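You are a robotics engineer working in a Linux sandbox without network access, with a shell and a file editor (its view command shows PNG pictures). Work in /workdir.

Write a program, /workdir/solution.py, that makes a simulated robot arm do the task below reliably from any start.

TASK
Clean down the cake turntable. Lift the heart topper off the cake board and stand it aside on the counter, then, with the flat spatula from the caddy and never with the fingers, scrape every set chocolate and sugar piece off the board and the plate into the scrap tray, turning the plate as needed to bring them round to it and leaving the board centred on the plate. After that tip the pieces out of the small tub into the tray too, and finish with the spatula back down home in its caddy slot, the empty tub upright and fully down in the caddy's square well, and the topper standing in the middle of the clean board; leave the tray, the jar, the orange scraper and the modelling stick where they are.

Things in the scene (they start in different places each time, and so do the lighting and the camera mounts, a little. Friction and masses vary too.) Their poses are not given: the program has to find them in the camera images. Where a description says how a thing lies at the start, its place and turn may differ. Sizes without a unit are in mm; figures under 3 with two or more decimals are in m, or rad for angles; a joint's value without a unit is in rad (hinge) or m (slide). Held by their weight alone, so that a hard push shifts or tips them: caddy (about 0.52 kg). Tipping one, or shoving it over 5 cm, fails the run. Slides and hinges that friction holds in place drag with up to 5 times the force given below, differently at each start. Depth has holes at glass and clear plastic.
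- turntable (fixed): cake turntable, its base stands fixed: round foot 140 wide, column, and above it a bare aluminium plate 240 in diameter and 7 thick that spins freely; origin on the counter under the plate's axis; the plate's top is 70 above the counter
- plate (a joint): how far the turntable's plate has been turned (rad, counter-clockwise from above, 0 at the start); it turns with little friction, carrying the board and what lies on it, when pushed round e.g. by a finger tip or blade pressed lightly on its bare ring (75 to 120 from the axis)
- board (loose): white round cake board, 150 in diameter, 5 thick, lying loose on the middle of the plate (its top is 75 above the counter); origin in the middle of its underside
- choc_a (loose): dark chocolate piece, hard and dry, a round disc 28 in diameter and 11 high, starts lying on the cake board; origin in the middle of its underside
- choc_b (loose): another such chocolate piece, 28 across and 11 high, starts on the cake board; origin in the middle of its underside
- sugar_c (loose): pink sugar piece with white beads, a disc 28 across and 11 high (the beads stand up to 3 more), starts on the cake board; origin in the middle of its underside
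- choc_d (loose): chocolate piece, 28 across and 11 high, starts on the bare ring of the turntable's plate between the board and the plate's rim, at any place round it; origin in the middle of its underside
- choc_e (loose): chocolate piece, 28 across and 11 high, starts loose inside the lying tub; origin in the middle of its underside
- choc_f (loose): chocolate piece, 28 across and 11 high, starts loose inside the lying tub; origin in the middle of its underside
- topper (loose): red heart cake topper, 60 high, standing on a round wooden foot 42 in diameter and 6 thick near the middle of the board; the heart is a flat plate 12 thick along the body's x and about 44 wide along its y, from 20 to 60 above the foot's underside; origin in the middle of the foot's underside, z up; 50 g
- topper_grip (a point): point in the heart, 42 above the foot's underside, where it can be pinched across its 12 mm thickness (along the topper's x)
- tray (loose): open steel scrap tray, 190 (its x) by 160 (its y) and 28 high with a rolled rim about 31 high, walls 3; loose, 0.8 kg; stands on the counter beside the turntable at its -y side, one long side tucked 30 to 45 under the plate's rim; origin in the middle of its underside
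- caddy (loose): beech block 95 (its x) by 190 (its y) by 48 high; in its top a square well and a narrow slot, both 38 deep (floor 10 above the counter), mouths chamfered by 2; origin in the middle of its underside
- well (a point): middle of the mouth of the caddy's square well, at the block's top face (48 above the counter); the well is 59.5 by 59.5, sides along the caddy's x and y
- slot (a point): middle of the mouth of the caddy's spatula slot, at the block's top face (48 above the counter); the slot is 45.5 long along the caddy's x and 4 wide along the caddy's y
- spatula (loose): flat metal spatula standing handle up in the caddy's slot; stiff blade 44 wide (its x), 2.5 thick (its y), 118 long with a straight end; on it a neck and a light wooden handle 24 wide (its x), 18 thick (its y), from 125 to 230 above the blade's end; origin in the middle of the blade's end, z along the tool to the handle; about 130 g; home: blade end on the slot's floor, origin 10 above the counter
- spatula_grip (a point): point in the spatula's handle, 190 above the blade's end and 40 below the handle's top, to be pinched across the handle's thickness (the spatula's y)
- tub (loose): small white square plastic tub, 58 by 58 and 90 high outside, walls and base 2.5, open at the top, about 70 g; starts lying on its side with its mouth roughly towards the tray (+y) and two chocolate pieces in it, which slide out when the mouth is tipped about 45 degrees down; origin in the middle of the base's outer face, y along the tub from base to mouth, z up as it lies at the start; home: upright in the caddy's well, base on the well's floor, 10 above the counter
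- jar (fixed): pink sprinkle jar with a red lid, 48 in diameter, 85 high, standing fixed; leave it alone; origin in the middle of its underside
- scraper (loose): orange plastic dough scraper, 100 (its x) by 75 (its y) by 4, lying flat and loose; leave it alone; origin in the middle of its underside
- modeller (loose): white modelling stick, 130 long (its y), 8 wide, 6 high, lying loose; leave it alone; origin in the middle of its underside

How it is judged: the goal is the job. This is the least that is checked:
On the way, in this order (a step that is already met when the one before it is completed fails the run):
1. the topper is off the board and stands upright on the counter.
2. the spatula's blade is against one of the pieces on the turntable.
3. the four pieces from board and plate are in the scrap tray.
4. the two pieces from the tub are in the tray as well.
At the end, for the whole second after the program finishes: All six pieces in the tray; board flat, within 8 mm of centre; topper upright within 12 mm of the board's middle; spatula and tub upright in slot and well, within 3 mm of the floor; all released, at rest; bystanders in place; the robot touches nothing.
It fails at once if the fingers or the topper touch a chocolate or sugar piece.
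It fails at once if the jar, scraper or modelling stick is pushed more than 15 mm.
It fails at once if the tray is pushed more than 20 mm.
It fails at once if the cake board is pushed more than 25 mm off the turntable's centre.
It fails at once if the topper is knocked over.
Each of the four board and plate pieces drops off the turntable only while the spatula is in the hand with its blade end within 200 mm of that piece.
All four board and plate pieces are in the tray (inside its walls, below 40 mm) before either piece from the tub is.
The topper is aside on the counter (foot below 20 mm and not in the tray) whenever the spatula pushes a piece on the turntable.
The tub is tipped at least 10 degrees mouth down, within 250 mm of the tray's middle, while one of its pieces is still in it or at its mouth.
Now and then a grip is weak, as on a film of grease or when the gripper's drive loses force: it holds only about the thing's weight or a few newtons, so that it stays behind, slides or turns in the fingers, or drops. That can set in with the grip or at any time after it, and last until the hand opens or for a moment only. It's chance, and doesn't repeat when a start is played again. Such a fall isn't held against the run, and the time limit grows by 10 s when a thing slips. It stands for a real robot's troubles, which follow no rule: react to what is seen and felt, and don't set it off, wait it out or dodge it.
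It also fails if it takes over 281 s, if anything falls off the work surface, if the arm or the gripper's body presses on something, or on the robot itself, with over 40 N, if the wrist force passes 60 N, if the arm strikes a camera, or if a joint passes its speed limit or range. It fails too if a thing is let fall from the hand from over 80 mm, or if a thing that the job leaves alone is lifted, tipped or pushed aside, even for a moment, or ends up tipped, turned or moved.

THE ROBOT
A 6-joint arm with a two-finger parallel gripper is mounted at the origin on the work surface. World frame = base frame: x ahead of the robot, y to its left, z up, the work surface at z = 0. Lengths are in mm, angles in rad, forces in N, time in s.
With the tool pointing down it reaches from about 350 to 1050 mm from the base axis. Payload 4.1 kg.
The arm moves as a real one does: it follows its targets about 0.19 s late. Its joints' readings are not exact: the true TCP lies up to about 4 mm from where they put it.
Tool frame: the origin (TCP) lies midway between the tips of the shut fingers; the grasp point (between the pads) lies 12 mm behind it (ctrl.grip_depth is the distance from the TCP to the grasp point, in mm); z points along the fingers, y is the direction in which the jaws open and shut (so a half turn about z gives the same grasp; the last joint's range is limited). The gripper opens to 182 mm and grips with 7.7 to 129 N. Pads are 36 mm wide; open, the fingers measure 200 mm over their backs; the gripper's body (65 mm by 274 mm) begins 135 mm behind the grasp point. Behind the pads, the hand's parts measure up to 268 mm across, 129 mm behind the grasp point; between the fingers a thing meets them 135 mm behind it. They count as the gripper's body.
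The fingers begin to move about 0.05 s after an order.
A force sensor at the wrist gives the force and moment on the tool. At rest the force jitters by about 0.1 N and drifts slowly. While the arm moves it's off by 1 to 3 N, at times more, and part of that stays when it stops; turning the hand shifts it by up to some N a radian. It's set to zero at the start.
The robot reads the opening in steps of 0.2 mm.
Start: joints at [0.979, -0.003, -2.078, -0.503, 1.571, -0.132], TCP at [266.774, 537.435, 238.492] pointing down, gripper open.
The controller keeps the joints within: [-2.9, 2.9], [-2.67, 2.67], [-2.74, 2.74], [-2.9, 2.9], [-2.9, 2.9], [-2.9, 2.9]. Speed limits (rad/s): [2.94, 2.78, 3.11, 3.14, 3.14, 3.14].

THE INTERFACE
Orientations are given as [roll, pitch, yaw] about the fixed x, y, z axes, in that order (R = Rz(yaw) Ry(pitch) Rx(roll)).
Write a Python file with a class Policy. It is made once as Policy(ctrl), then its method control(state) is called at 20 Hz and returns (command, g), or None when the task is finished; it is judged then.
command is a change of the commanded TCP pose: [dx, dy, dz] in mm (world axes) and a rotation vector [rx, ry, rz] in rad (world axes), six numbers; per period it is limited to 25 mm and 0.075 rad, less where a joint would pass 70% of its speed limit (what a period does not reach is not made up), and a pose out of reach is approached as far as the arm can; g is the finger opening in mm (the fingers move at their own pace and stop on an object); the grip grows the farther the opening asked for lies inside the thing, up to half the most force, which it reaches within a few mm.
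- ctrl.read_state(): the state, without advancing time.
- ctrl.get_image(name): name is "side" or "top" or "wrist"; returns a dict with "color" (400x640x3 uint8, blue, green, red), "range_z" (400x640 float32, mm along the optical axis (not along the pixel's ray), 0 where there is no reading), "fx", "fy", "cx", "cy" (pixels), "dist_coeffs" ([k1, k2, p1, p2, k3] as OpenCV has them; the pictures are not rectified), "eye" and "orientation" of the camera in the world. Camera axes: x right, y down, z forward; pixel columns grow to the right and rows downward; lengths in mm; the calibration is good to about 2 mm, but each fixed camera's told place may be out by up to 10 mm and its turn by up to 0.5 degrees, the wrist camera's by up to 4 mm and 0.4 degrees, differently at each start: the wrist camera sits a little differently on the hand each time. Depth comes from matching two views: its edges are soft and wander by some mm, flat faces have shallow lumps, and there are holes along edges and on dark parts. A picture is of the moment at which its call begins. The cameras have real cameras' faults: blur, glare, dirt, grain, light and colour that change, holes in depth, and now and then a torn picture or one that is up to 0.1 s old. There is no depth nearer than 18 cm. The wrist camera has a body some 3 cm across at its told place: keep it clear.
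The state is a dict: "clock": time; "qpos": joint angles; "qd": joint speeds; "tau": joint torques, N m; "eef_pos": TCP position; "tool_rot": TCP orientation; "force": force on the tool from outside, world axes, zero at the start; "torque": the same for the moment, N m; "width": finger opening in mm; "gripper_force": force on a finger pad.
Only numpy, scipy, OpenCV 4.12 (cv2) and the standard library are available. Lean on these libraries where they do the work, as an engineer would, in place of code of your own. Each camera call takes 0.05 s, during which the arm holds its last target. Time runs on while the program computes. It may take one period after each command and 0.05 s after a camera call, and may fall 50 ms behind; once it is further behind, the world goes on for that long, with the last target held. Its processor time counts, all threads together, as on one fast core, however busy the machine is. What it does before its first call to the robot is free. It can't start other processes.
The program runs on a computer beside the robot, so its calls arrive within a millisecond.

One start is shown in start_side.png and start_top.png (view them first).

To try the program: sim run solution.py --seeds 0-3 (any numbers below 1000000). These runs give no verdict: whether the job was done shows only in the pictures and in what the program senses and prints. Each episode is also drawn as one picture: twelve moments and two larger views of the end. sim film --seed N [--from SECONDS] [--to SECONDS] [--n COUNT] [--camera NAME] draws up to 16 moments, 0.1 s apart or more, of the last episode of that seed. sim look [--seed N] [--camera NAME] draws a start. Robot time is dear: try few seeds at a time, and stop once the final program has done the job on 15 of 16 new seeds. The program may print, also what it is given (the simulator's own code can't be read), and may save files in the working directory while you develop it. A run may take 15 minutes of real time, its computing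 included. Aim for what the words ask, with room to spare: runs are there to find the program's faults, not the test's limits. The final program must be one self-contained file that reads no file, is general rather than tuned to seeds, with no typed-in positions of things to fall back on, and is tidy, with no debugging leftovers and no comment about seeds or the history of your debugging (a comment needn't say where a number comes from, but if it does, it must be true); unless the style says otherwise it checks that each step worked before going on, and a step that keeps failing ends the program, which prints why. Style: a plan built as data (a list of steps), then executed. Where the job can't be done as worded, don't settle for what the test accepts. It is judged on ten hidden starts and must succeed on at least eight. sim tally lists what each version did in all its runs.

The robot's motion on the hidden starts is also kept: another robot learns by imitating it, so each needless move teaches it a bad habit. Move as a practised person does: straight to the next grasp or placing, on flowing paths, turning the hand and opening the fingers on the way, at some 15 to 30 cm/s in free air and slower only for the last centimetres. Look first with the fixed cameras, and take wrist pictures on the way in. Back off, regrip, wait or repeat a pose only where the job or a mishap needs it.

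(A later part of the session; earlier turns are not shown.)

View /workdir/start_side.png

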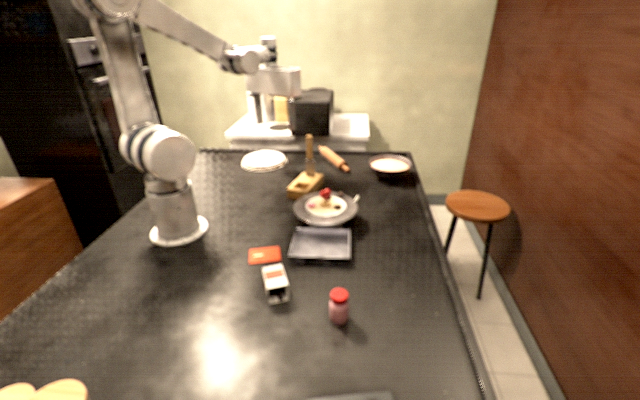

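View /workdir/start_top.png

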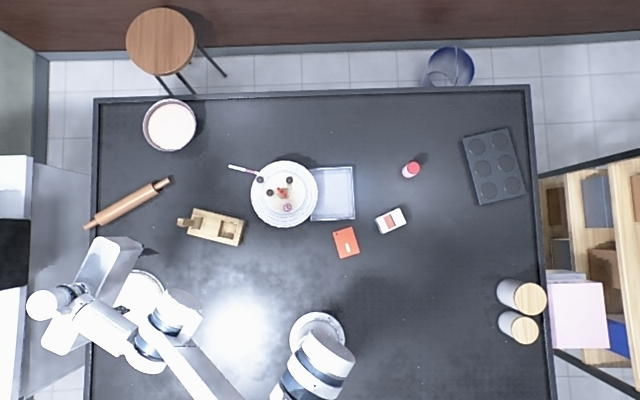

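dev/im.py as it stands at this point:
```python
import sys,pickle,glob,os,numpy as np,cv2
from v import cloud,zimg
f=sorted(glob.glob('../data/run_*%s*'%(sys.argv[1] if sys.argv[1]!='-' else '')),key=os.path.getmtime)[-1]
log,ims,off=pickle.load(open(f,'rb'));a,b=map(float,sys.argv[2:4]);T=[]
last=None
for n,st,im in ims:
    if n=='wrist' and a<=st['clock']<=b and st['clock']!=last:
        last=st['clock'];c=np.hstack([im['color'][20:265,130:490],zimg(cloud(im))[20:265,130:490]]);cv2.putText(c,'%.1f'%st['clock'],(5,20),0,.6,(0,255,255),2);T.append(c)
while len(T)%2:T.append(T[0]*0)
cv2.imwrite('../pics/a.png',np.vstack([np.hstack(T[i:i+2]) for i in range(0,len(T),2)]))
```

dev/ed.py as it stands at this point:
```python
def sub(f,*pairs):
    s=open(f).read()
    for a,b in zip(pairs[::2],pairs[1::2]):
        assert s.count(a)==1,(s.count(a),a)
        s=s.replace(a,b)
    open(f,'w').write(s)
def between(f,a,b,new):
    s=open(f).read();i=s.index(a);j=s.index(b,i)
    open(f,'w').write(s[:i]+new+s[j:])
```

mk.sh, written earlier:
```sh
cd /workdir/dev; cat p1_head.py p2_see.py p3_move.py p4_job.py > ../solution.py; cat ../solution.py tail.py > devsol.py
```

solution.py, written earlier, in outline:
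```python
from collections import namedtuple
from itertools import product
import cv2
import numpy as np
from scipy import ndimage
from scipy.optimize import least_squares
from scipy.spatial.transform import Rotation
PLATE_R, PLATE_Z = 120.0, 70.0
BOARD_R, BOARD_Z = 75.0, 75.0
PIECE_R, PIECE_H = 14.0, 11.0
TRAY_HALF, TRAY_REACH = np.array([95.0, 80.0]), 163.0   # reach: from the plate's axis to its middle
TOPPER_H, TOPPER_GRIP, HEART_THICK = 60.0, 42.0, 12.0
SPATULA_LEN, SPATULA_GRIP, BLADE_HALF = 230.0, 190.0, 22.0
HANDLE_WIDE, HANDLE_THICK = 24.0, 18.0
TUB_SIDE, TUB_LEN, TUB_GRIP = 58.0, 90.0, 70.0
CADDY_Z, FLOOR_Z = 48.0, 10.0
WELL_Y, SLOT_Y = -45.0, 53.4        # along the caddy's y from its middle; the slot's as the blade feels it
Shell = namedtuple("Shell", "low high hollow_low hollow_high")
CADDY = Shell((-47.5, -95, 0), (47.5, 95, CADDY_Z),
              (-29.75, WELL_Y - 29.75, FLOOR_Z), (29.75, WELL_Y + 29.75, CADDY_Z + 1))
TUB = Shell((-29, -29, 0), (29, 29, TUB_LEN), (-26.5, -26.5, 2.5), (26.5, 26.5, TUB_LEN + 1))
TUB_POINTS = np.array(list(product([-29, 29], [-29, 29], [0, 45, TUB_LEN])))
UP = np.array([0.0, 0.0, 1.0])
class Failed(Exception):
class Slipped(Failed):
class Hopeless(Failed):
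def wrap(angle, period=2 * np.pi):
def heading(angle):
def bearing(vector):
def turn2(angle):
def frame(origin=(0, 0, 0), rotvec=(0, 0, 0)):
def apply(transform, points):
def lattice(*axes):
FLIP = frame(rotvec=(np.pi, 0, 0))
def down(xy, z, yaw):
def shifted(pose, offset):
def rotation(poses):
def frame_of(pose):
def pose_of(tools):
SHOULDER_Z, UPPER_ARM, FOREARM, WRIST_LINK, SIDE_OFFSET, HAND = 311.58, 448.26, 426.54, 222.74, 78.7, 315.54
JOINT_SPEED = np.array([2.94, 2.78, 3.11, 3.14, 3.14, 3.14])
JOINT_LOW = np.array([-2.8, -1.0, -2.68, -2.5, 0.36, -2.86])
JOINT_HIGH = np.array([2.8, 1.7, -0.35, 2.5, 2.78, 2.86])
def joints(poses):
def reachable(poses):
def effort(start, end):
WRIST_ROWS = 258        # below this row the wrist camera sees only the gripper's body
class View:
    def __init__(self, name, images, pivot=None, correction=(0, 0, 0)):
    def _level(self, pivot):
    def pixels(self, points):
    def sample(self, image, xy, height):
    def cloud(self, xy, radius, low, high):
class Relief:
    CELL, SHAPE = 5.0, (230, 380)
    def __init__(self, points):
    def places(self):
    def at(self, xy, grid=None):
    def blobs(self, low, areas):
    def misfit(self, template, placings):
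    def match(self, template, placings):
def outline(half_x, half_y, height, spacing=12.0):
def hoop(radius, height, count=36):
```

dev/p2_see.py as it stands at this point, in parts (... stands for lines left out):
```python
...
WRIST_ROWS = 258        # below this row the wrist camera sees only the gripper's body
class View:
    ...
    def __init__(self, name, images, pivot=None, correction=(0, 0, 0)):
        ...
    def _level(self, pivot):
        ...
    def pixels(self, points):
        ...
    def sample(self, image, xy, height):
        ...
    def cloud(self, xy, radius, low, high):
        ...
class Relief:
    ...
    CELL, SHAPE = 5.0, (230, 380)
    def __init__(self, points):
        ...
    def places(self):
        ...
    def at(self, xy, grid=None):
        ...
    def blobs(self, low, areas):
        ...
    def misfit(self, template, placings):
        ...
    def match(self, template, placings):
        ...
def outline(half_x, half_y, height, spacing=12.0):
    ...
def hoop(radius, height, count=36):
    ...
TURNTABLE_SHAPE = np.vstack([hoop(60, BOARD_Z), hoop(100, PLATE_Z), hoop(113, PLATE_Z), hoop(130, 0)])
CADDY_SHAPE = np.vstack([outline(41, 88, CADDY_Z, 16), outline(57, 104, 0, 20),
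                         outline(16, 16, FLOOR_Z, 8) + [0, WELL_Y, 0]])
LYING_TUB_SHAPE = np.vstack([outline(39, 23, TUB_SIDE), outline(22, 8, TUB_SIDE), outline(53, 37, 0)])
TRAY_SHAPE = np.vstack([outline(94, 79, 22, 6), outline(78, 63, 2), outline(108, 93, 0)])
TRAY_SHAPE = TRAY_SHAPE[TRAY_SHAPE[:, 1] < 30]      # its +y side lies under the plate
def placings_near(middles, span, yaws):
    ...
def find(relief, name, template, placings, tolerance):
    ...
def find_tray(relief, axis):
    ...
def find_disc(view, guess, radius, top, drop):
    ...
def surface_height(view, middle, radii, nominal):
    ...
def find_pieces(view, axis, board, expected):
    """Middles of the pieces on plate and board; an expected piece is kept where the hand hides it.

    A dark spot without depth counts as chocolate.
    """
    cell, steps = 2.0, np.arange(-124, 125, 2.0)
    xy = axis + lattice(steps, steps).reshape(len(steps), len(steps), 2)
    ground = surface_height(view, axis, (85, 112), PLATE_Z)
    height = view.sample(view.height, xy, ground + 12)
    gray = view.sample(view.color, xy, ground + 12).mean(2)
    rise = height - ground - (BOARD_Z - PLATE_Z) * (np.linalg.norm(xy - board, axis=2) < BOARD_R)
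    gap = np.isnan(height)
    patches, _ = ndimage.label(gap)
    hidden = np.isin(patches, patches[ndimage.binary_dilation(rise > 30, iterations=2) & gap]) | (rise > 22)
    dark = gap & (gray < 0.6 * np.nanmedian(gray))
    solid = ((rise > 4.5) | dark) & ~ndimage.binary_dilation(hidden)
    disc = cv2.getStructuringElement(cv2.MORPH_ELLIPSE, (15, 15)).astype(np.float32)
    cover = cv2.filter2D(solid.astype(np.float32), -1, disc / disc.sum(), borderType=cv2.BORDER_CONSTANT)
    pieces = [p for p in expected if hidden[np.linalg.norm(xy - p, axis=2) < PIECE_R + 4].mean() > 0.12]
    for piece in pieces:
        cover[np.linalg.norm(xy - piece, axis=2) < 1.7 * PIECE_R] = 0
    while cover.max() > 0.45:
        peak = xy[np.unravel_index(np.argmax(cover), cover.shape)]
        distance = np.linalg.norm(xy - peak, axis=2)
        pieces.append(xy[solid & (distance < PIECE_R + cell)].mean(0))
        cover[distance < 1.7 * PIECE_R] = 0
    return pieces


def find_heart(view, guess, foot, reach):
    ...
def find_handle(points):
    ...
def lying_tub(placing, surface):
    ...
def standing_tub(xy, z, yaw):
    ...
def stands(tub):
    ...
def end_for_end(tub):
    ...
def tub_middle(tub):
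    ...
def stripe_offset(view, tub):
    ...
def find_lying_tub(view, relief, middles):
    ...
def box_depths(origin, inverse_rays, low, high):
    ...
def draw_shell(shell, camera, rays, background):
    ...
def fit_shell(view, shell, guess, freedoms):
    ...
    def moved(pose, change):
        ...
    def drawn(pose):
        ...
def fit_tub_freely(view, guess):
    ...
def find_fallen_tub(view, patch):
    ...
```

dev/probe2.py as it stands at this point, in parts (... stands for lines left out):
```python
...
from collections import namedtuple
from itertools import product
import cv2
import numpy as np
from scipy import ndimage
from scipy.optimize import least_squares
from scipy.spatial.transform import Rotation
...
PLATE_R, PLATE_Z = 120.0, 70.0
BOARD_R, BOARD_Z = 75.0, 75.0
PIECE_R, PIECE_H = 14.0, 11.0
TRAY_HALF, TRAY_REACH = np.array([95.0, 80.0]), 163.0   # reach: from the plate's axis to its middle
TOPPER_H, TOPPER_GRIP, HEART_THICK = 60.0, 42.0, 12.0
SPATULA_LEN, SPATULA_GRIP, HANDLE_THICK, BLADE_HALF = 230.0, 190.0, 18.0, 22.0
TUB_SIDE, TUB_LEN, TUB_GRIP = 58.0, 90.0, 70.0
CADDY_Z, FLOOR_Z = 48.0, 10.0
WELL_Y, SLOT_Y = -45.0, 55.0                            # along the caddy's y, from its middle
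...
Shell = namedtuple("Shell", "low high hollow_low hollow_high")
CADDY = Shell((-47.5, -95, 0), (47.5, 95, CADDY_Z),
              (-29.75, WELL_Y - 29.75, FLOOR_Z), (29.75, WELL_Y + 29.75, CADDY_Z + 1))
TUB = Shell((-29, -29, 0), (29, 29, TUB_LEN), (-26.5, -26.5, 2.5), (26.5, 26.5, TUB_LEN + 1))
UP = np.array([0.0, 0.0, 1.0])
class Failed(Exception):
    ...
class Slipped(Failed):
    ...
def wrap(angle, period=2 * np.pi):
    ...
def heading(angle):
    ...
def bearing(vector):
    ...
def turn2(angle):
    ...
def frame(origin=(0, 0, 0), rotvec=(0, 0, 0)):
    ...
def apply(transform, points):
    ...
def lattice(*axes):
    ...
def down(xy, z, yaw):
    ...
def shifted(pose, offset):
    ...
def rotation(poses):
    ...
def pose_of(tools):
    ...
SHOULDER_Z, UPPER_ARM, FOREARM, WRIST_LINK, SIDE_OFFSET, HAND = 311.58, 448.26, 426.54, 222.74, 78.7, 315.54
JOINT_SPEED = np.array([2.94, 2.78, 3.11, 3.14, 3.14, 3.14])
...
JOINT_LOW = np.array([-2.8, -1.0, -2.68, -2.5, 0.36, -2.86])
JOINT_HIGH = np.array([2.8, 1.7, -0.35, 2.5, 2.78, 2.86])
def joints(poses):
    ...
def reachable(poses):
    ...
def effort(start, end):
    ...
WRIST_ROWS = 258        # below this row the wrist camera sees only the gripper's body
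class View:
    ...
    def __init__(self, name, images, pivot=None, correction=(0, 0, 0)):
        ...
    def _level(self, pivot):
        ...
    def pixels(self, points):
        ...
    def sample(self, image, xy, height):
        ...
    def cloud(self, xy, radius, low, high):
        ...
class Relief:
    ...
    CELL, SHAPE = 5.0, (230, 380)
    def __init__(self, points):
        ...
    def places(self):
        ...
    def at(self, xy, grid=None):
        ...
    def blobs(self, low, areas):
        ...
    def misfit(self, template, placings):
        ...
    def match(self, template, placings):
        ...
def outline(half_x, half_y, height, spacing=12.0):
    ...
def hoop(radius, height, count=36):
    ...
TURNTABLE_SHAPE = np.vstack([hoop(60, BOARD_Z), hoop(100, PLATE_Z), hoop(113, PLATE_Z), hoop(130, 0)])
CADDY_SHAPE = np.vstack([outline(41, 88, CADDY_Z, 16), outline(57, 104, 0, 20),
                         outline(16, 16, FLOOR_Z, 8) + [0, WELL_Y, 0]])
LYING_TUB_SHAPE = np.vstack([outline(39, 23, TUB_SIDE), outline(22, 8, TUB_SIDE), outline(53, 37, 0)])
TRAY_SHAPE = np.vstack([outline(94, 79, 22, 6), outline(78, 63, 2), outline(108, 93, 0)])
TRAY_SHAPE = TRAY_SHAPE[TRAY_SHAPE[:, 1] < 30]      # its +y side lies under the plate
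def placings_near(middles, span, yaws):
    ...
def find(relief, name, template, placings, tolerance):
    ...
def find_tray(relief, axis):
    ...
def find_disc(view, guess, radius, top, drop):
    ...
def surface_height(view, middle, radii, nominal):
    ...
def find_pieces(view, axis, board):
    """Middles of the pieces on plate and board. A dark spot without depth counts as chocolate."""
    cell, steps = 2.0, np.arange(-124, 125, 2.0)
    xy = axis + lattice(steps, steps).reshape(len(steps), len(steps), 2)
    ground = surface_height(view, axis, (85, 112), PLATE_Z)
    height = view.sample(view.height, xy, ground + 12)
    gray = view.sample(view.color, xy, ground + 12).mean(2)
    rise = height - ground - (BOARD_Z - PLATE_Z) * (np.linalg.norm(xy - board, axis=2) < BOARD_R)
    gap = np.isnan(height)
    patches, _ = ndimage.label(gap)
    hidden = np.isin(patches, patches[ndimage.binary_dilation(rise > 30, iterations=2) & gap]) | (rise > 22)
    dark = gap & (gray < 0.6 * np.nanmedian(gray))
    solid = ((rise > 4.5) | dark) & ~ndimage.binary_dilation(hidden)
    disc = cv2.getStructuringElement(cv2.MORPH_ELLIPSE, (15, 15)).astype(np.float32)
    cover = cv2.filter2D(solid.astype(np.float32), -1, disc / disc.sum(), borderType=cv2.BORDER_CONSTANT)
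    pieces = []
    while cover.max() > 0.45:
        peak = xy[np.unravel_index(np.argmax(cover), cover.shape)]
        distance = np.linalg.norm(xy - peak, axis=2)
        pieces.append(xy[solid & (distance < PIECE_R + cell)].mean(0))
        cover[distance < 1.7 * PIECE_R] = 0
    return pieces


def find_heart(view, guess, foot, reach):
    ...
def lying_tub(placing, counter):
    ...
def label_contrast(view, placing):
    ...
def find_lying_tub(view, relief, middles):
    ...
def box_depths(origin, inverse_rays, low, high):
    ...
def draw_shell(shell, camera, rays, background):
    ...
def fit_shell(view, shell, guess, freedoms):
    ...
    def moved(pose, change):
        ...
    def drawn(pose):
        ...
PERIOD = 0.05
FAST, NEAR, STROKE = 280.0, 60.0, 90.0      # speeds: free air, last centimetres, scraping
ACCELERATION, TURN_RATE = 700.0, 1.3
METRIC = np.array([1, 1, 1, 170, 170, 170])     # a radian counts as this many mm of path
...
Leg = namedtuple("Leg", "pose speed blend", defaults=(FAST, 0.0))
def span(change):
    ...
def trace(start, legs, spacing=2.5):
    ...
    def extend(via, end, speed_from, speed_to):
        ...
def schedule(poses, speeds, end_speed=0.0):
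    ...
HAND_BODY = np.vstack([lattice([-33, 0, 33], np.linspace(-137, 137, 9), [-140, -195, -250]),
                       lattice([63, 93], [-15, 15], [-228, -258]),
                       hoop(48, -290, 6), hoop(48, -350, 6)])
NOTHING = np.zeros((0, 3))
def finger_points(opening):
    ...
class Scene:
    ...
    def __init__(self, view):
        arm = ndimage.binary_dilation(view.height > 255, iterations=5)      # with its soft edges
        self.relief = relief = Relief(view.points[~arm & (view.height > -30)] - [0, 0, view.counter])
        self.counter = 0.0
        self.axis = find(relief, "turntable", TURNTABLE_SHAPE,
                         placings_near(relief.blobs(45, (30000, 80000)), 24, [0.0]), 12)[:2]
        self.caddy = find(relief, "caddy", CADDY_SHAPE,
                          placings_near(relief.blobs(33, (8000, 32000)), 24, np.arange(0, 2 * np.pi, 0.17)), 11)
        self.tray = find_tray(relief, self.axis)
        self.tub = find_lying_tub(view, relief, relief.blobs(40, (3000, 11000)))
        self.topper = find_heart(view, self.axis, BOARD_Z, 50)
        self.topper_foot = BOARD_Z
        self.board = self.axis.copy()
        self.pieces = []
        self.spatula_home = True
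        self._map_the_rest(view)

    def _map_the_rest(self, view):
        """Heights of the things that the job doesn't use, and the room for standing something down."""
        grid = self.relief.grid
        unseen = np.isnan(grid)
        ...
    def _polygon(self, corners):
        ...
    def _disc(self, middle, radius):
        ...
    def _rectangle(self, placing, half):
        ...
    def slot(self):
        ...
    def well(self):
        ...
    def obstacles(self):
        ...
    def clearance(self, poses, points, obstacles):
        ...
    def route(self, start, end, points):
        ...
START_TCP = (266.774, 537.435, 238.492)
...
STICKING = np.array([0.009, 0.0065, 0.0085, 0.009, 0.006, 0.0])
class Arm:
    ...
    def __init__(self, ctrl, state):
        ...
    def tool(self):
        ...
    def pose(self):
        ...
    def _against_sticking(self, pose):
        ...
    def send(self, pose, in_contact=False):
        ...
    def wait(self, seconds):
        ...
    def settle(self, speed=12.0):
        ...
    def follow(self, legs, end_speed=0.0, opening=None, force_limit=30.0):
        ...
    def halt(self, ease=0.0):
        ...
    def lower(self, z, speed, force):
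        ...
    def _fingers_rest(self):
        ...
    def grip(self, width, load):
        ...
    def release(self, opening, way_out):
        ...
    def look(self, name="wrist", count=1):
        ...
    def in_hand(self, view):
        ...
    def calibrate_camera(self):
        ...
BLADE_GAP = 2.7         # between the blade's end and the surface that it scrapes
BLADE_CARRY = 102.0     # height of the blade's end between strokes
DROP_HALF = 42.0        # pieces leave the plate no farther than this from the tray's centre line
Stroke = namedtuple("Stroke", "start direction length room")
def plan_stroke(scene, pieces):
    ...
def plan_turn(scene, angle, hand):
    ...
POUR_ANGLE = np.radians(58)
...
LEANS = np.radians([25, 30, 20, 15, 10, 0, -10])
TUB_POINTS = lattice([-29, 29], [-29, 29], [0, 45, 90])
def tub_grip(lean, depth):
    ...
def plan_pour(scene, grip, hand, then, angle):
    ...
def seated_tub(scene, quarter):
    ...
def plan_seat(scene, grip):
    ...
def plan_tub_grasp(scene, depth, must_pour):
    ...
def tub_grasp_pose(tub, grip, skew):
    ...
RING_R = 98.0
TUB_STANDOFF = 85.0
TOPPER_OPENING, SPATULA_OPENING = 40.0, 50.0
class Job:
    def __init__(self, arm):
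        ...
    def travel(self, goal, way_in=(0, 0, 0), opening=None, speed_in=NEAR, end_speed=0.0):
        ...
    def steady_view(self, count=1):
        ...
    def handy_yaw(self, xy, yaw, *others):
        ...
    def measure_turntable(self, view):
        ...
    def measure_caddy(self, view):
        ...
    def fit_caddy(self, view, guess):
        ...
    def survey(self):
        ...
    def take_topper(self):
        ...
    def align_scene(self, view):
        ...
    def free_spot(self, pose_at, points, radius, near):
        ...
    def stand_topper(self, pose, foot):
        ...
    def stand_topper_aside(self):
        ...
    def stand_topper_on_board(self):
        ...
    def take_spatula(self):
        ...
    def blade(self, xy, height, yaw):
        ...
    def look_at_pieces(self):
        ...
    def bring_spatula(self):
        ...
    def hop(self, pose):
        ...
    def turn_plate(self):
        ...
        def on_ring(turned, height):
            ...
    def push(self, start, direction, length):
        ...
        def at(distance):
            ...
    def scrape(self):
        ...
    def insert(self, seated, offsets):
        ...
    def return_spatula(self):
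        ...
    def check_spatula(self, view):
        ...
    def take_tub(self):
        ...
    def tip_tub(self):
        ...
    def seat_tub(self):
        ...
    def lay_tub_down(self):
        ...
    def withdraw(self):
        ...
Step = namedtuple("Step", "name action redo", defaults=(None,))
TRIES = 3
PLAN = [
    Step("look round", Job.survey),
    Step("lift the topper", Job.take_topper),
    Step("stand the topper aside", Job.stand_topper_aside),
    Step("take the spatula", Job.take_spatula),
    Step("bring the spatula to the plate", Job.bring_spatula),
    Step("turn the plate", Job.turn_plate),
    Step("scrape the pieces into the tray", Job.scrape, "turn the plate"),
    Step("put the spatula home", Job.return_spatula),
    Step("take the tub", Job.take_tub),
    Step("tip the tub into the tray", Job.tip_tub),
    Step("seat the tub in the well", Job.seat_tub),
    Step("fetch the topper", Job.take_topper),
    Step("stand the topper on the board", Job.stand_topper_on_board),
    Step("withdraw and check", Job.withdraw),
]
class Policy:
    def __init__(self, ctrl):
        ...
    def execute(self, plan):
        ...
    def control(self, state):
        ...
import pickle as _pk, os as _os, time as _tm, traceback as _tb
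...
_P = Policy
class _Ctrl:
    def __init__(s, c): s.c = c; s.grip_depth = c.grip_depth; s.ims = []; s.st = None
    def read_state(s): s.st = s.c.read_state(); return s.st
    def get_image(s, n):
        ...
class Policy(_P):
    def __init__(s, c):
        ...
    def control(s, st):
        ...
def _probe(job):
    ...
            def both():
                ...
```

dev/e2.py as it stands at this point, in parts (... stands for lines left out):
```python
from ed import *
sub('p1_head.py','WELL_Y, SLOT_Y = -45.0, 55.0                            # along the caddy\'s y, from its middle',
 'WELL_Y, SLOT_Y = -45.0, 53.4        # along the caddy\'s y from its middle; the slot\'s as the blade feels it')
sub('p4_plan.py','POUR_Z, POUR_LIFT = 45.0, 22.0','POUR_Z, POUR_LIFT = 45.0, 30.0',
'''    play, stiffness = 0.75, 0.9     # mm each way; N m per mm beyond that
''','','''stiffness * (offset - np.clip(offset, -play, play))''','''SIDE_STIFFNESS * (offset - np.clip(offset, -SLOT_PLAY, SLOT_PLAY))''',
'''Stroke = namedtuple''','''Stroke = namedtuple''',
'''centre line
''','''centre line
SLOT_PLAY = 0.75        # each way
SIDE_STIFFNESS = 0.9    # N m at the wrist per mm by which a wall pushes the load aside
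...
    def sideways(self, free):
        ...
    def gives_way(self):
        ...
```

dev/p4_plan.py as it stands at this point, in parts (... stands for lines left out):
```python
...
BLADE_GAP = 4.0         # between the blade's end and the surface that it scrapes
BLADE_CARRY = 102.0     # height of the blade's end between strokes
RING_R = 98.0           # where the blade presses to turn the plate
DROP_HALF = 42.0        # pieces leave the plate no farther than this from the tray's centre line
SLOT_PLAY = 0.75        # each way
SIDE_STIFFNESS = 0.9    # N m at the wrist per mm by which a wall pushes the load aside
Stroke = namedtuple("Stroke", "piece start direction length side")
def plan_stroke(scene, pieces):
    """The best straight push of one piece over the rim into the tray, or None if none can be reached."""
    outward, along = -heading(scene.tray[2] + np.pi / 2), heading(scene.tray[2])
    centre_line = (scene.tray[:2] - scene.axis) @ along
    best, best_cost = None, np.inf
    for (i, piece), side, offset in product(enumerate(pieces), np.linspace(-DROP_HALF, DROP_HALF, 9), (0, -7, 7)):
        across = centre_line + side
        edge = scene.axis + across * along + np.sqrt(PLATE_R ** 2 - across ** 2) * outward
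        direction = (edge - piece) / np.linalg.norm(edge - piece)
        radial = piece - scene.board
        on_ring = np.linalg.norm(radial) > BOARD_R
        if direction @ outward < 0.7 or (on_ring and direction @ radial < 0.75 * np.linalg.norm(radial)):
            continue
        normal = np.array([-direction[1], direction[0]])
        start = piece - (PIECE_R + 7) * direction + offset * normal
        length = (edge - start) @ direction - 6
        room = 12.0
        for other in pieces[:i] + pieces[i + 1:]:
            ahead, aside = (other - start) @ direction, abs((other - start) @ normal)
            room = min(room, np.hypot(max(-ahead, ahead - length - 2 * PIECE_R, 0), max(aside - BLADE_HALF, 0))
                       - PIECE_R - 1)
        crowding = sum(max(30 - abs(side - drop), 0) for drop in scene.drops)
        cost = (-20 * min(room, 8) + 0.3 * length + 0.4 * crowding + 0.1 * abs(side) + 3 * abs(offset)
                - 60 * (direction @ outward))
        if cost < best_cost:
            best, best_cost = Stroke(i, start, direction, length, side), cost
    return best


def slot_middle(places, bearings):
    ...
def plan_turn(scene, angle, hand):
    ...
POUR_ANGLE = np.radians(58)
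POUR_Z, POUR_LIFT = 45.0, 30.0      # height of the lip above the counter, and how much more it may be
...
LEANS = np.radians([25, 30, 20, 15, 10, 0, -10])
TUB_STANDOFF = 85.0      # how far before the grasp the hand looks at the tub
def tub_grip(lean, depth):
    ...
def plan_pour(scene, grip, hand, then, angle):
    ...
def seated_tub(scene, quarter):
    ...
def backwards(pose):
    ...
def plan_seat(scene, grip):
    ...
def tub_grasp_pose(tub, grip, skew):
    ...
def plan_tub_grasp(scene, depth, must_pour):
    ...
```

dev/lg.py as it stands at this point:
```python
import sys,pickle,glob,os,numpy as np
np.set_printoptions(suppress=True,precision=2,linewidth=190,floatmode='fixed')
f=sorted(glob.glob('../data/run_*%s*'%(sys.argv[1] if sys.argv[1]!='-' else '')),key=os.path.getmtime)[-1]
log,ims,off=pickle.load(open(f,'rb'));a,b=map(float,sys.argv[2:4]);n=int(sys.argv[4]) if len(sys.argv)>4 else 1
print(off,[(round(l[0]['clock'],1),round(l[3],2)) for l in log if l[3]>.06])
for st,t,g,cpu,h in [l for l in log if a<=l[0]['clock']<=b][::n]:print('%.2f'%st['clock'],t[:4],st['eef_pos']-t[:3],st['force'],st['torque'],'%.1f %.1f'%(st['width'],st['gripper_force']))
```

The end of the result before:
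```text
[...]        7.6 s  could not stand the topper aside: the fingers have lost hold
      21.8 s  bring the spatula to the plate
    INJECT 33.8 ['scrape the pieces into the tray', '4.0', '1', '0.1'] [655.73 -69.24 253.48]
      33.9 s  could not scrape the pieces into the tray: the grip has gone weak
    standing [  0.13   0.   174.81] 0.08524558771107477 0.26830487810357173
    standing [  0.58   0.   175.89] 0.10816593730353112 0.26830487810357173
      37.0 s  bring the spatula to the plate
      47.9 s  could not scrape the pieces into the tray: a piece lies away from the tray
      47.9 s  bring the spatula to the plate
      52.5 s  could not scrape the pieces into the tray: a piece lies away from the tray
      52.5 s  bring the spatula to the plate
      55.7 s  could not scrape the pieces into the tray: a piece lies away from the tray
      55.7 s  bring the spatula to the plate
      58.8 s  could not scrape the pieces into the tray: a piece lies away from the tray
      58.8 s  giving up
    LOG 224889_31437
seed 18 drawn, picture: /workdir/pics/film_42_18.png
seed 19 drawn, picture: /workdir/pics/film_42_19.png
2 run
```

```bash
cd /workdir/dev; sed -n '/seed 19: ran/,$p' o2.txt; python lg.py 31437 5.6 8; python im.py 31437 22 60
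```

View /workdir/pics/a.png

View /workdir/pics/part_1_16.png

```text
seed 19: ran (60.2 s, 0.15 s of it while the program computed)
  peaks (forces smoothed over 0.04 s; joint_speed as a share of its limit): {'wrist_N': 28.93, 'joint_speed': 0.4}
  printed:
       0.0 s  look round
       0.4 s  lift the topper off the board
       5.9 s  the grip has gone weak; gripping again
       7.0 s  stand the topper aside
       7.2 s  could not stand the topper aside: the grip has gone weak
       7.2 s  lift the topper off the board
       7.2 s  stand the topper aside
       7.6 s  could not stand the topper aside: the fingers have lost hold
      10.0 s  lift the topper off the board
      13.3 s  stand the topper aside
      16.8 s  take the spatula
      21.8 s  bring the spatula to the plate
      23.9 s  turn the plate
      29.8 s  scrape the pieces into the tray
    INJECT 33.8 ['scrape the pieces into the tray', '4.0', '1', '0.1'] [655.73 -69.24 253.48]
      33.9 s  could not scrape the pieces into the tray: the grip has gone weak
    standing [  0.13   0.   174.81] 0.08524558771107477 0.26830487810357173
    standing [  0.58   0.   175.89] 0.10816593730353112 0.26830487810357173
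      37.0 s  take the spatula
      37.0 s  bring the spatula to the plate
      37.5 s  turn the plate
      37.5 s  scrape the pieces into the tray
      47.9 s  could not scrape the pieces into the tray: a piece lies away from the tray
      47.9 s  take the spatula
      47.9 s  bring the spatula to the plate
      48.6 s  turn the plate
      52.5 s  scrape the pieces into the tray
      52.5 s  could not scrape the pieces into the tray: a piece lies away from the tray
      52.5 s  take the spatula
      52.5 s  bring the spatula to the plate
      53.0 s  turn the plate
      55.7 s  scrape the pieces into the tray
      55.7 s  could not scrape the pieces into the tray: a piece lies away from the tray
      55.7 s  take the spatula
      55.7 s  bring the spatula to the plate
      56.2 s  turn the plate
      58.8 s  scrape the pieces into the tray
      58.8 s  could not scrape the pieces into the tray: a piece lies away from the tray
      58.8 s  giving up
    LOG 224889_31437
seed 18 drawn, picture: /workdir/pics/film_42_18.png
seed 19 drawn, picture: /workdir/pics/film_42_19.png
2 run
[1.28 2.11 0.00] [(0.1, 0.49), (7.0, 0.09), (7.2, 0.11), (10.0, 0.08), (19.2, 0.08), (23.9, 0.14), (29.8, 0.07), (31.9, 0.09), (36.5, 0.07), (37.5, 0.07), (41.0, 0.1), (43.6, 0.08), (47.9, 0.09), (48.6, 0.1), (52.5, 0.09), (53.0, 0.12), (55.7, 0.09), (56.2, 0.11), (58.8, 0.09)]
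5.60 [664.63 -25.01 101.16   0.66] [0.13 0.01 0.35] [ 0.59 -0.10 -0.49] [0.00 0.00 0.00] 24.6 0.0
5.65 [664.63 -25.01 101.16   0.66] [ 0.23 -0.05  0.45] [ 0.67 -1.38 -0.22] [-0.25 -0.08  0.01] 13.1 0.3
5.70 [664.63 -25.01 101.16   0.66] [ 0.25 -0.02  0.46] [ 0.36 -0.23 -0.90] [0.01 0.02 0.01] 11.8 64.5
5.75 [664.63 -25.01 101.42   0.66] [ 0.24 -0.04  0.20] [ 0.55 -0.40 -1.04] [-0.01  0.01  0.00] 11.8 64.5
5.80 [664.63 -25.01 102.17   0.66] [ 0.23 -0.00 -0.59] [ 0.29 -0.33 -0.89] [0.00 0.01 0.02] 11.8 64.5
5.85 [664.63 -25.01 103.41   0.66] [ 0.23  0.01 -1.82] [ 0.39 -0.29 -0.80] [-0.01  0.02 -0.00] 11.8 64.5
5.90 [664.63 -25.01 102.91   0.66] [ 0.24 -0.01 -1.32] [ 0.50 -0.38 -0.80] [-0.01 -0.01  0.00] 11.8 36.3
5.95 [664.63 -25.01 101.66   0.66] [ 0.22 -0.02 -0.09] [ 0.47 -0.46 -0.87] [-0.01 -0.00  0.00] 12.0 6.5
6.00 [664.63 -25.01 101.16   0.66] [ 0.26 -0.03  0.47] [ 0.35 -0.42 -0.70] [0.01 0.04 0.02] 12.0 3.6
6.05 [664.63 -25.01 101.16   0.66] [ 0.25 -0.02  0.45] [ 0.29 -0.46 -0.63] [0.02 0.05 0.01] 12.0 3.4
6.10 [664.63 -25.01 101.16   0.66] [ 0.25 -0.03  0.44] [ 0.35 -0.38 -0.64] [-0.00  0.03 -0.00] 12.0 3.3
6.15 [664.63 -25.01 101.16   0.66] [ 0.25 -0.01  0.45] [ 0.28 -0.37 -0.76] [0.01 0.04 0.00] 12.0 3.3
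6.20 [664.63 -25.01 101.16   0.66] [ 0.24 -0.01  0.43] [ 0.38 -0.40 -0.48] [0.01 0.03 0.01] 17.3 0.0
6.25 [664.63 -25.01 101.16   0.66] [ 0.24 -0.03  0.43] [ 0.54 -0.48 -0.40] [-0.00  0.01  0.02] 21.8 0.0
6.30 [664.63 -25.01 101.16   0.66] [ 0.24 -0.02  0.43] [ 0.42 -0.46 -0.42] [ 0.00  0.02 -0.00] 23.1 0.0
6.35 [664.63 -25.01 101.16   0.66] [ 0.24 -0.03  0.43] [ 0.40 -0.34 -0.32] [-0.00  0.01  0.01] 23.8 0.0
6.40 [664.63 -25.01 101.16   0.66] [0.28 0.00 0.48] [ 0.50 -0.47 -0.31] [ 0.00  0.01 -0.00] 24.0 0.0
6.45 [664.63 -25.01 101.16   0.66] [0.24 0.00 0.43] [ 0.50 -0.38 -0.42] [-0.00  0.01  0.01] 24.0 0.0
6.50 [664.63 -25.01 101.16   0.66] [ 0.26 -0.02  0.45] [ 0.58 -0.50 -0.50] [ 0.00 -0.01 -0.00] 18.6 0.0
6.55 [664.63 -25.01 101.16   0.66] [ 0.24 -0.02  0.44] [ 0.51 -0.40  0.07] [-0.05 -0.01  0.00] 11.8 64.4
6.60 [664.63 -25.01 101.42   0.66] [ 0.25 -0.00  0.21] [ 0.43 -0.22  0.05] [ 0.01 -0.02  0.01] 11.8 64.5
6.65 [664.63 -25.01 102.17   0.66] [ 0.26 -0.04 -0.55] [ 0.45 -0.37 -0.11] [ 0.00 -0.03  0.01] 11.8 64.5
6.70 [664.63 -25.01 103.41   0.66] [ 0.27 -0.02 -1.78] [ 0.53 -0.12 -0.07] [ 0.02 -0.02  0.01] 11.8 64.5
6.75 [664.63 -25.01 104.76   0.66] [ 0.25 -0.02 -3.15] [ 0.54 -0.24 -0.02] [ 0.00 -0.03  0.02] 11.8 64.5
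6.80 [664.63 -25.01 106.11   0.66] [ 0.26 -0.01 -4.45] [ 0.32 -0.44 -1.35] [-0.01  0.03  0.01] 11.8 64.5
6.85 [664.63 -25.01 107.46   0.66] [ 0.15  0.02 -5.43] [ 0.75  0.02 -0.67] [-0.02 -0.02 -0.00] 11.8 64.5
6.90 [664.63 -25.01 108.81   0.66] [-0.59  0.11 -6.42] [ 0.51  0.37 -1.59] [ 0.01  0.01 -0.01] 11.8 64.5
6.95 [664.63 -25.01 110.16   0.66] [-1.08  0.22 -6.92] [ 0.41  0.50 -1.97] [ 0.03  0.08 -0.01] 11.8 64.5
7.00 [664.63 -25.01 112.42   0.66] [-0.94  0.19 -7.66] [ 1.02 -0.40 -1.53] [0.01 0.04 0.01] 11.8 64.5
7.05 [664.63 -25.01 116.41   0.66] [-0.34  0.09 -9.72] [ 1.23  0.19 -1.25] [-0.00  0.01 -0.00] 11.8 64.5
7.10 [664.63 -25.01 122.13   0.66] [  0.14  -0.03 -13.53] [ 0.20  0.28 -0.59] [-0.01 -0.01  0.00] 11.8 64.5
7.15 [664.63 -25.01 123.00   0.66] [  0.30  -0.01 -12.53] [ 0.69  0.37 -0.40] [-0.01 -0.02  0.01] 12.0 15.4
7.25 [664.63 -25.01 125.60   0.66] [ 0.05  0.02 -9.99] [ 0.40 -0.61 -1.93] [0.00 0.03 0.00] 12.0 3.8
7.30 [664.63 -25.01 129.95   0.66] [  0.54  -0.06 -11.00] [ 0.35 -0.33 -1.15] [-0.00  0.00  0.01] 12.0 3.7
7.35 [664.63 -25.01 135.87   0.66] [  0.91  -0.12 -14.15] [ 0.21  0.13 -0.03] [ 0.06 -0.00  0.00] 12.0 3.7
7.40 [664.57 -24.95 141.00   0.66] [  0.89  -0.18 -17.07] [ 0.87 -0.56 -0.52] [-0.02 -0.03  0.01] 12.0 3.7
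7.45 [663.94 -24.31 144.37   0.65] [  0.97  -0.73 -18.33] [ 0.40 -0.21 -1.10] [-0.01  0.00  0.01] 12.0 3.7
7.50 [662.56 -22.91 146.40   0.65] [  1.84  -2.03 -17.40] [ 0.52 -0.41 -1.06] [-0.01  0.02  0.00] 12.0 3.7
7.55 [660.16 -20.49 147.13   0.63] [  4.13  -4.47 -14.09] [ 0.87 -0.49 -0.97] [-0.05 -0.02  0.03] 10.7 0.3
7.60 [664.22 -24.91 137.44   0.66] [0.00 0.00 0.00] [1.91 0.13 0.84] [-0.02 -0.07  0.00] 5.5 0.0
7.65 [664.22 -24.91 137.44   0.66] [-1.05  0.15  3.34] [ 0.49 -0.71 -0.45] [0.00 0.07 0.01] 4.0 0.0
7.70 [664.22 -24.91 137.44   0.66] [-0.97  0.15  6.35] [0.06 0.07 1.80] [-0.00  0.02 -0.01] 3.3 0.0
7.75 [664.22 -24.91 137.44   0.66] [-1.01  0.11  6.50] [-1.05 -0.52 -1.98] [-0.02  0.20  0.01] 8.7 0.0
7.80 [664.22 -24.91 137.44   0.66] [-1.36  0.20  5.00] [-0.69 -0.53 -1.01] [ 0.01  0.08 -0.00] 18.9 0.0
7.85 [664.22 -24.91 137.44   0.66] [-1.30  0.20  2.83] [ 0.51 -0.16 -1.00] [-0.00  0.04  0.00] 30.4 0.0
7.90 [664.22 -24.91 137.44   0.66] [-0.91  0.12  0.96] [ 0.28 -0.41 -0.89] [-0.00  0.00  0.01] 42.6 0.0
7.95 [664.22 -24.91 137.44   0.66] [-0.78  0.09 -0.47] [ 0.01 -0.13 -0.75] [ 0.01  0.00 -0.00] 55.1 0.0
8.00 [664.22 -24.91 137.44   0.66] [-0.63  0.10 -1.16] [ 0.22 -0.26 -0.94] [0.01 0.02 0.01] 67.5 0.0
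```

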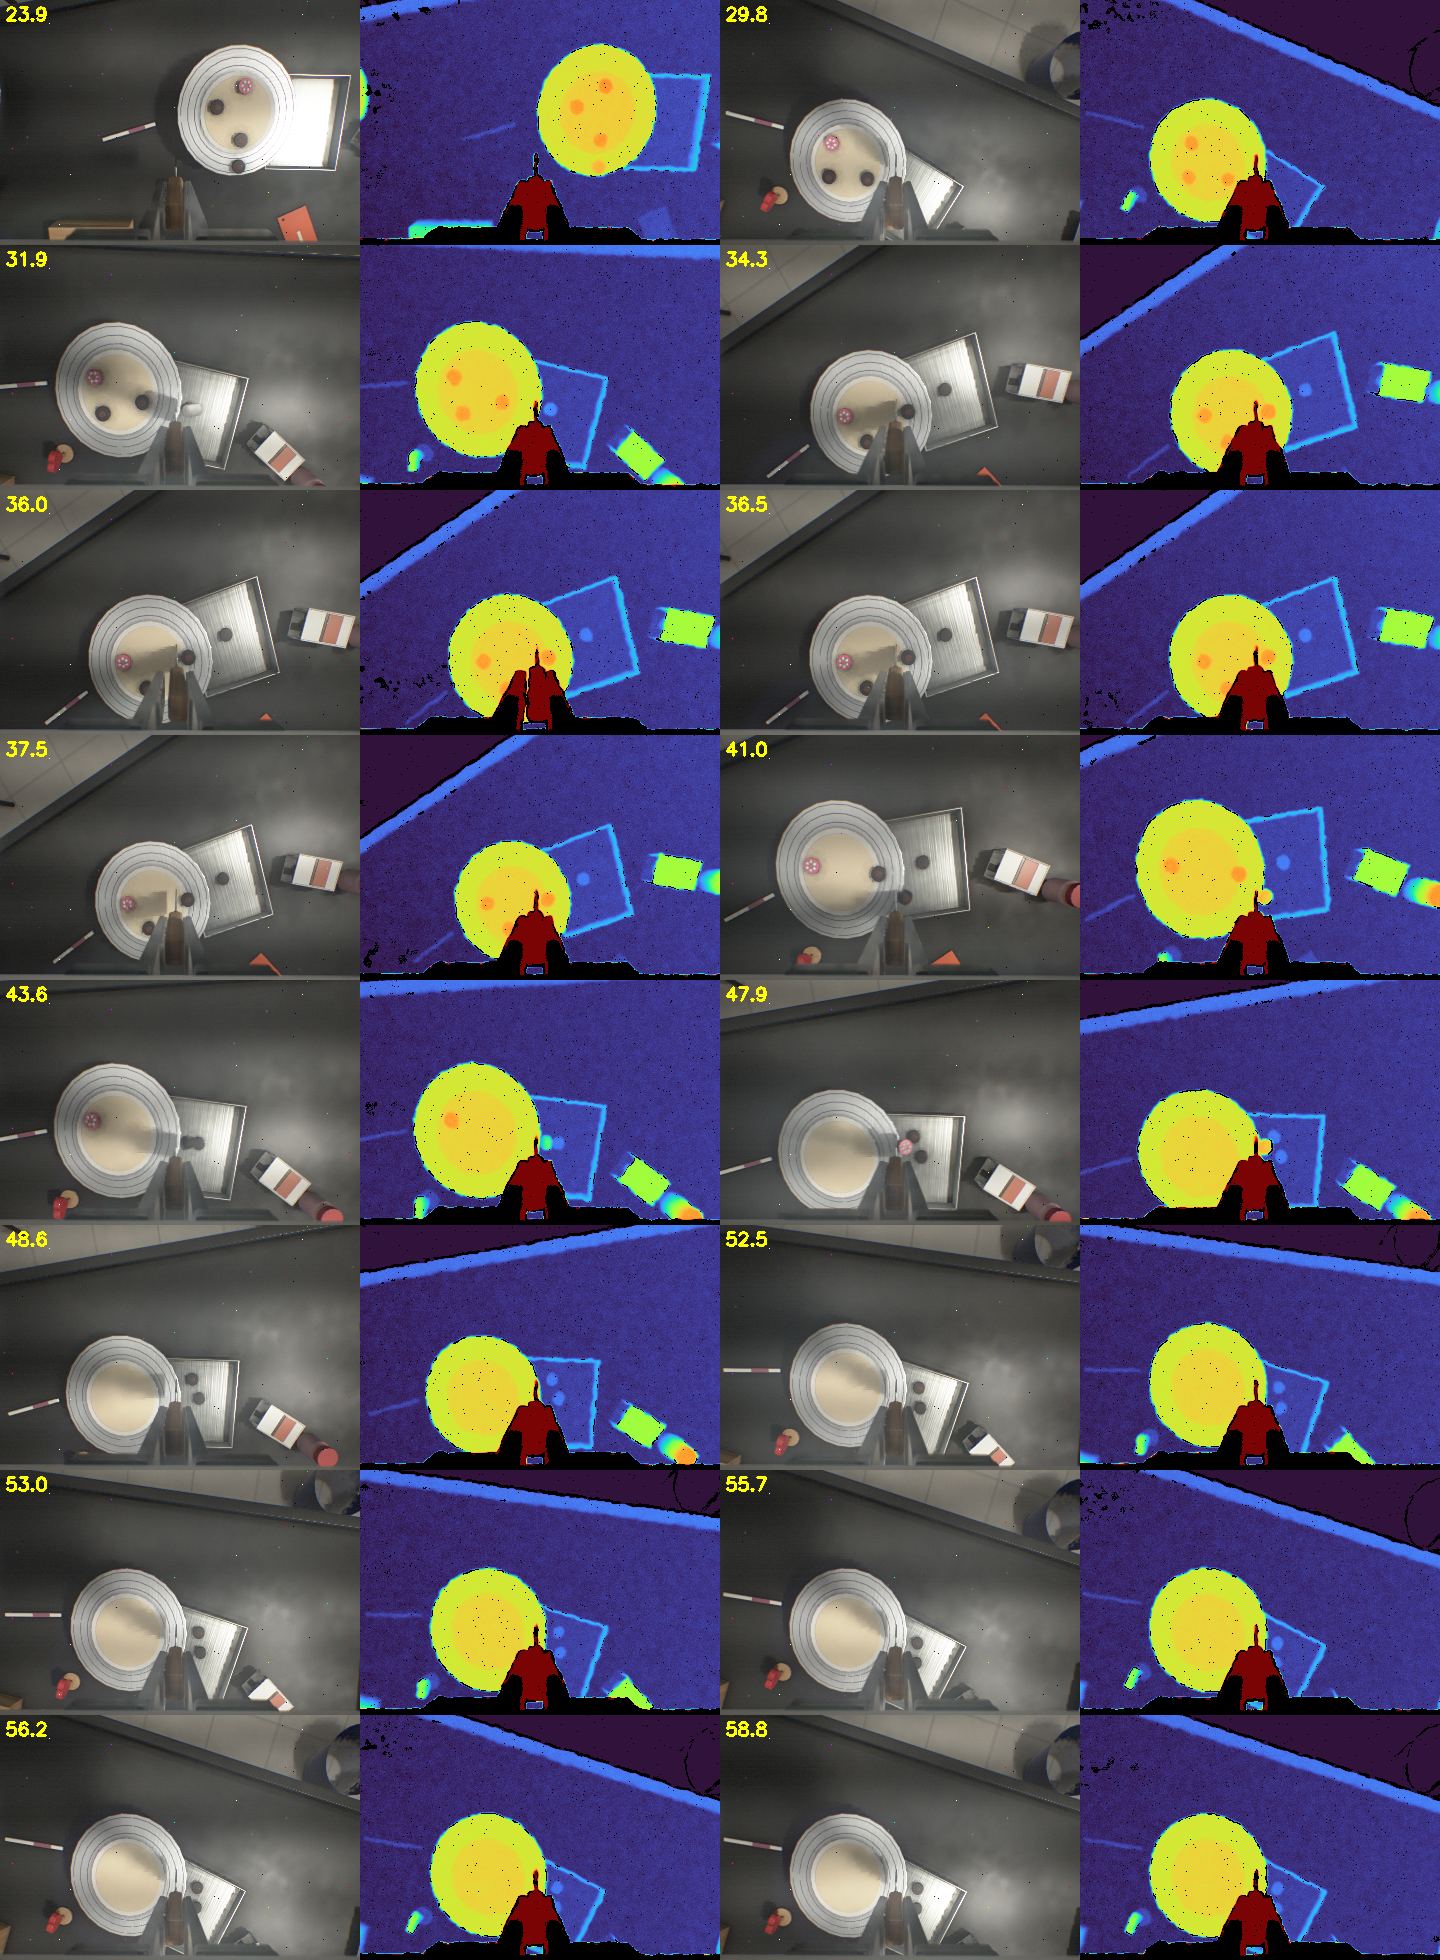

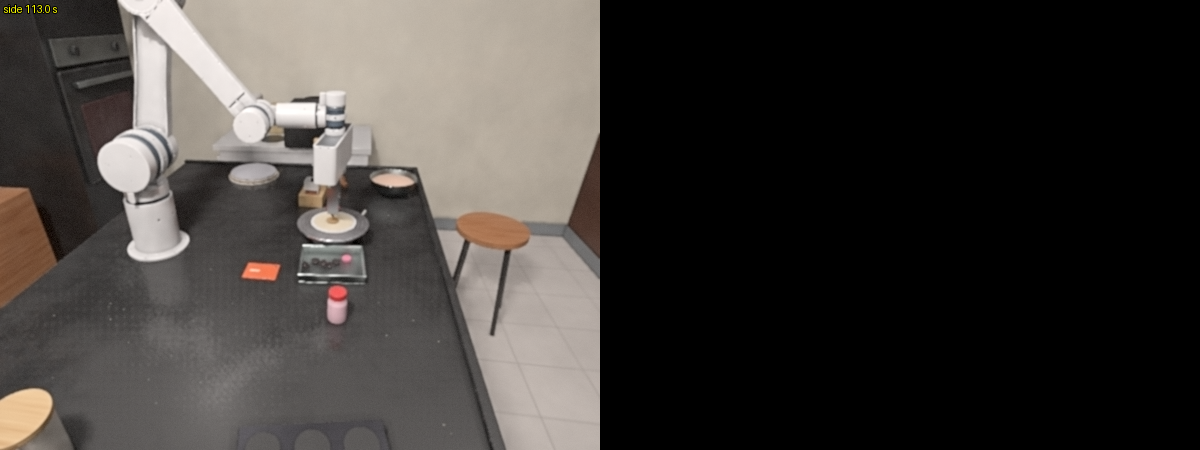

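```bash
cd /workdir/dev; cat > e8.py <<'EOF'
from ed import *
sub('p2_see.py','np.arange(-124, 125, 2.0)','np.arange(-146, 147, 2.0)',
'''    """Middles of the pieces on plate and board; an expected piece is kept where the hand hides it.

    A dark spot without depth counts as chocolate.
''','''    """Middles of the pieces on plate and board, without one that is just tipping off the rim.

    An expected piece is kept where the hand hides it. A dark spot without depth counts as chocolate.
''',
'''    dark = gap & (gray < 0.6 * np.nanmedian(gray))
    solid = ((rise > 4.5) | dark) & ~ndimage.binary_dilation(hidden)
''','''    on_plate = np.linalg.norm(xy - axis, axis=2) < PLATE_R
    dark = gap & on_plate & (gray < 0.6 * np.nanmedian(gray[on_plate]))
    visible = ~ndimage.binary_dilation(hidden)
    solid = ((rise > 4.5) | dark) & visible
''',
'''    pieces = [p for p in expected if hidden[np.linalg.norm(xy - p, axis=2) < PIECE_R + 4].mean() > 0.12]
    for piece in pieces:
        cover[np.linalg.norm(xy - piece, axis=2) < 1.7 * PIECE_R] = 0
''','''    pieces = []
    for piece in expected:
        distance = np.linalg.norm(xy - piece, axis=2)
        core = distance < PIECE_R - 3
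        gone = visible[core].mean() > 0.4 and solid[core & visible].mean() < 0.15
        if hidden[distance < PIECE_R + 4].mean() > 0.12 and not gone:
            pieces.append(piece)
            cover[distance < 1.7 * PIECE_R] = 0
''',
'''        cover[distance < 1.7 * PIECE_R] = 0
    return pieces
''','''        cover[distance < 1.7 * PIECE_R] = 0
    return [piece for piece in pieces if np.linalg.norm(piece - axis) < PLATE_R]
''')
sub('p4_plan.py','''        edge = scene.axis + across * along + np.sqrt(PLATE_R ** 2 - across ** 2) * outward
''','''        edge = scene.axis + across * along + np.sqrt((PLATE_R + 9) ** 2 - across ** 2) * outward
''','''        length = (edge - start) @ direction - 6
''','''        length = (edge - start) @ direction - PIECE_R
''')
s=open('p4_plan.py').read().replace('edge = scene.axis','goal = scene.axis').replace('(edge - piece) / np.linalg.norm(edge - piece)','(goal - piece) / np.linalg.norm(goal - piece)').replace('(edge - start)','(goal - start)');open('p4_plan.py','w').write(s)
EOF
python e8.py; sh mk.sh; cat > t11.py <<'EOF'
import pickle,glob,sys,time,numpy as np
sys.path.insert(0,'..')
from solution import *
np.set_printoptions(suppress=True,precision=0,linewidth=200)
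def TT(st):return frame(st['eef_pos'],Rotation.from_euler('xyz',st['tool_rot']).as_rotvec())
def f(i): k=dict(i);k['range_z']=i['range_z'].astype(np.float32);return k
for id in sys.argv[1:]:
  log,ims,off=pickle.load(open(glob.glob('../data/run_*'+id+'*')[0],'rb'))
  sc=Scene(View('top',[f(i) for n,s,i in ims if n=='top'][:4]));ax=sc.axis;print(id)
  for n,s,i in ims:
    if n!='wrist' or not 15<s['width']<20 or np.linalg.norm(s['eef_pos'][:2]-ax)>170:continue
    T=TT(s);v=View('wrist',[f(i)],T[:3,3],T[:3,:3]@off);ax=find_disc(v,ax,PLATE_R,PLATE_Z,45)
    t=time.process_time();P=find_pieces(v,ax,ax,[]);t=time.process_time()-t
    tip=s['eef_pos'][:2];ghost=ax+(tip-ax)/np.linalg.norm(tip-ax)*117
    print('  %.1f'%s['clock'],len(P),[round(np.linalg.norm(p-ax)) for p in P],'with ghost',len(find_pieces(v,ax,ax,[ghost])),'%.3f'%t)
EOF
python t11.py 31437 31434 31429 31427 14091 14093 14098 14096
```

```text
31437
  23.9 4 [48, 44, 100, 50] with ghost 4 0.020
  29.8 3 [44, 50, 49] with ghost 3 0.018
  31.9 3 [44, 50, 48] with ghost 3 0.019
  34.3 3 [74, 50, 42] with ghost 3 0.018
  36.5 3 [74, 49, 43] with ghost 3 0.021
  36.5 3 [74, 49, 43] with ghost 3 0.020
  37.5 3 [74, 51, 44] with ghost 3 0.019
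  41.0 2 [74, 50] with ghost 3 0.019
  43.6 1 [50] with ghost 1 0.018
  47.9 0 [] with ghost 1 0.017
  48.6 0 [] with ghost 0 0.015
  52.5 0 [] with ghost 0 0.015
  53.0 0 [] with ghost 0 0.015
  55.7 0 [] with ghost 0 0.016
  56.2 0 [] with ghost 0 0.016
  58.8 0 [] with ghost 0 0.015
31434
  17.5 4 [47, 100, 43, 43] with ghost 4 0.020
  24.3 3 [43, 43, 46] with ghost 3 0.018
  26.5 3 [44, 43, 46] with ghost 3 0.018
  28.8 3 [79, 43, 41] with ghost 3 0.018
  30.7 3 [80, 44, 41] with ghost 3 0.019
  30.7 3 [44, 79, 40] with ghost 3 0.018
  31.8 3 [44, 79, 40] with ghost 3 0.020
  34.8 2 [43, 79] with ghost 2 0.017
  37.4 1 [44] with ghost 1 0.017
  41.6 0 [] with ghost 0 0.018
31429
  24.8 4 [43, 42, 51, 100] with ghost 4 0.020
  31.5 4 [43, 44, 53, 100] with ghost 4 0.019
  34.7 3 [41, 53, 44] with ghost 4 0.019
  37.8 2 [42, 52] with ghost 2 0.017
  41.8 1 [53] with ghost 1 0.016
  46.1 0 [] with ghost 0 0.020
31427
  23.6 4 [49, 52, 53, 97] with ghost 4 0.021
  28.1 4 [53, 49, 51, 98] with ghost 4 0.018
  30.7 3 [53, 53, 49] with ghost 4 0.018
  33.7 2 [53, 53] with ghost 2 0.016
  37.8 1 [52] with ghost 2 0.016
  41.9 0 [] with ghost 0 0.014
14091
  15.4 4 [48, 51, 47, 99] with ghost 4 0.018
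  22.2 3 [48, 48, 50] with ghost 3 0.020
  24.5 3 [49, 46, 51] with ghost 4 0.019
  27.6 2 [46, 48] with ghost 2 0.017
  30.9 1 [48] with ghost 1 0.016
  35.2 0 [] with ghost 0 0.017
14093
  16.1 4 [50, 43, 46, 100] with ghost 4 0.033
  23.7 3 [47, 50, 44] with ghost 3 0.034
  26.0 3 [51, 46, 42] with ghost 4 0.036
  29.1 2 [49, 48] with ghost 3 0.033
  32.6 1 [47] with ghost 2 0.030
  36.8 0 [] with ghost 1 0.029
14098
  16.5 4 [45, 49, 52, 98] with ghost 4 0.031
  22.0 4 [51, 44, 49, 95] with ghost 4 0.032
  25.0 3 [49, 50, 47] with ghost 3 0.032
  28.0 2 [47, 50] with ghost 3 0.032
  31.6 1 [50] with ghost 1 0.033
  35.9 0 [] with ghost 1 0.029
14096
  17.0 4 [45, 52, 46, 100] with ghost 4 0.038
  23.3 3 [47, 53, 44] with ghost 3 0.033
  25.6 3 [55, 45, 42] with ghost 3 0.032
  28.7 2 [46, 53] with ghost 2 0.030
  32.3 1 [53] with ghost 2 0.029
  36.7 0 [] with ghost 0 0.027
```

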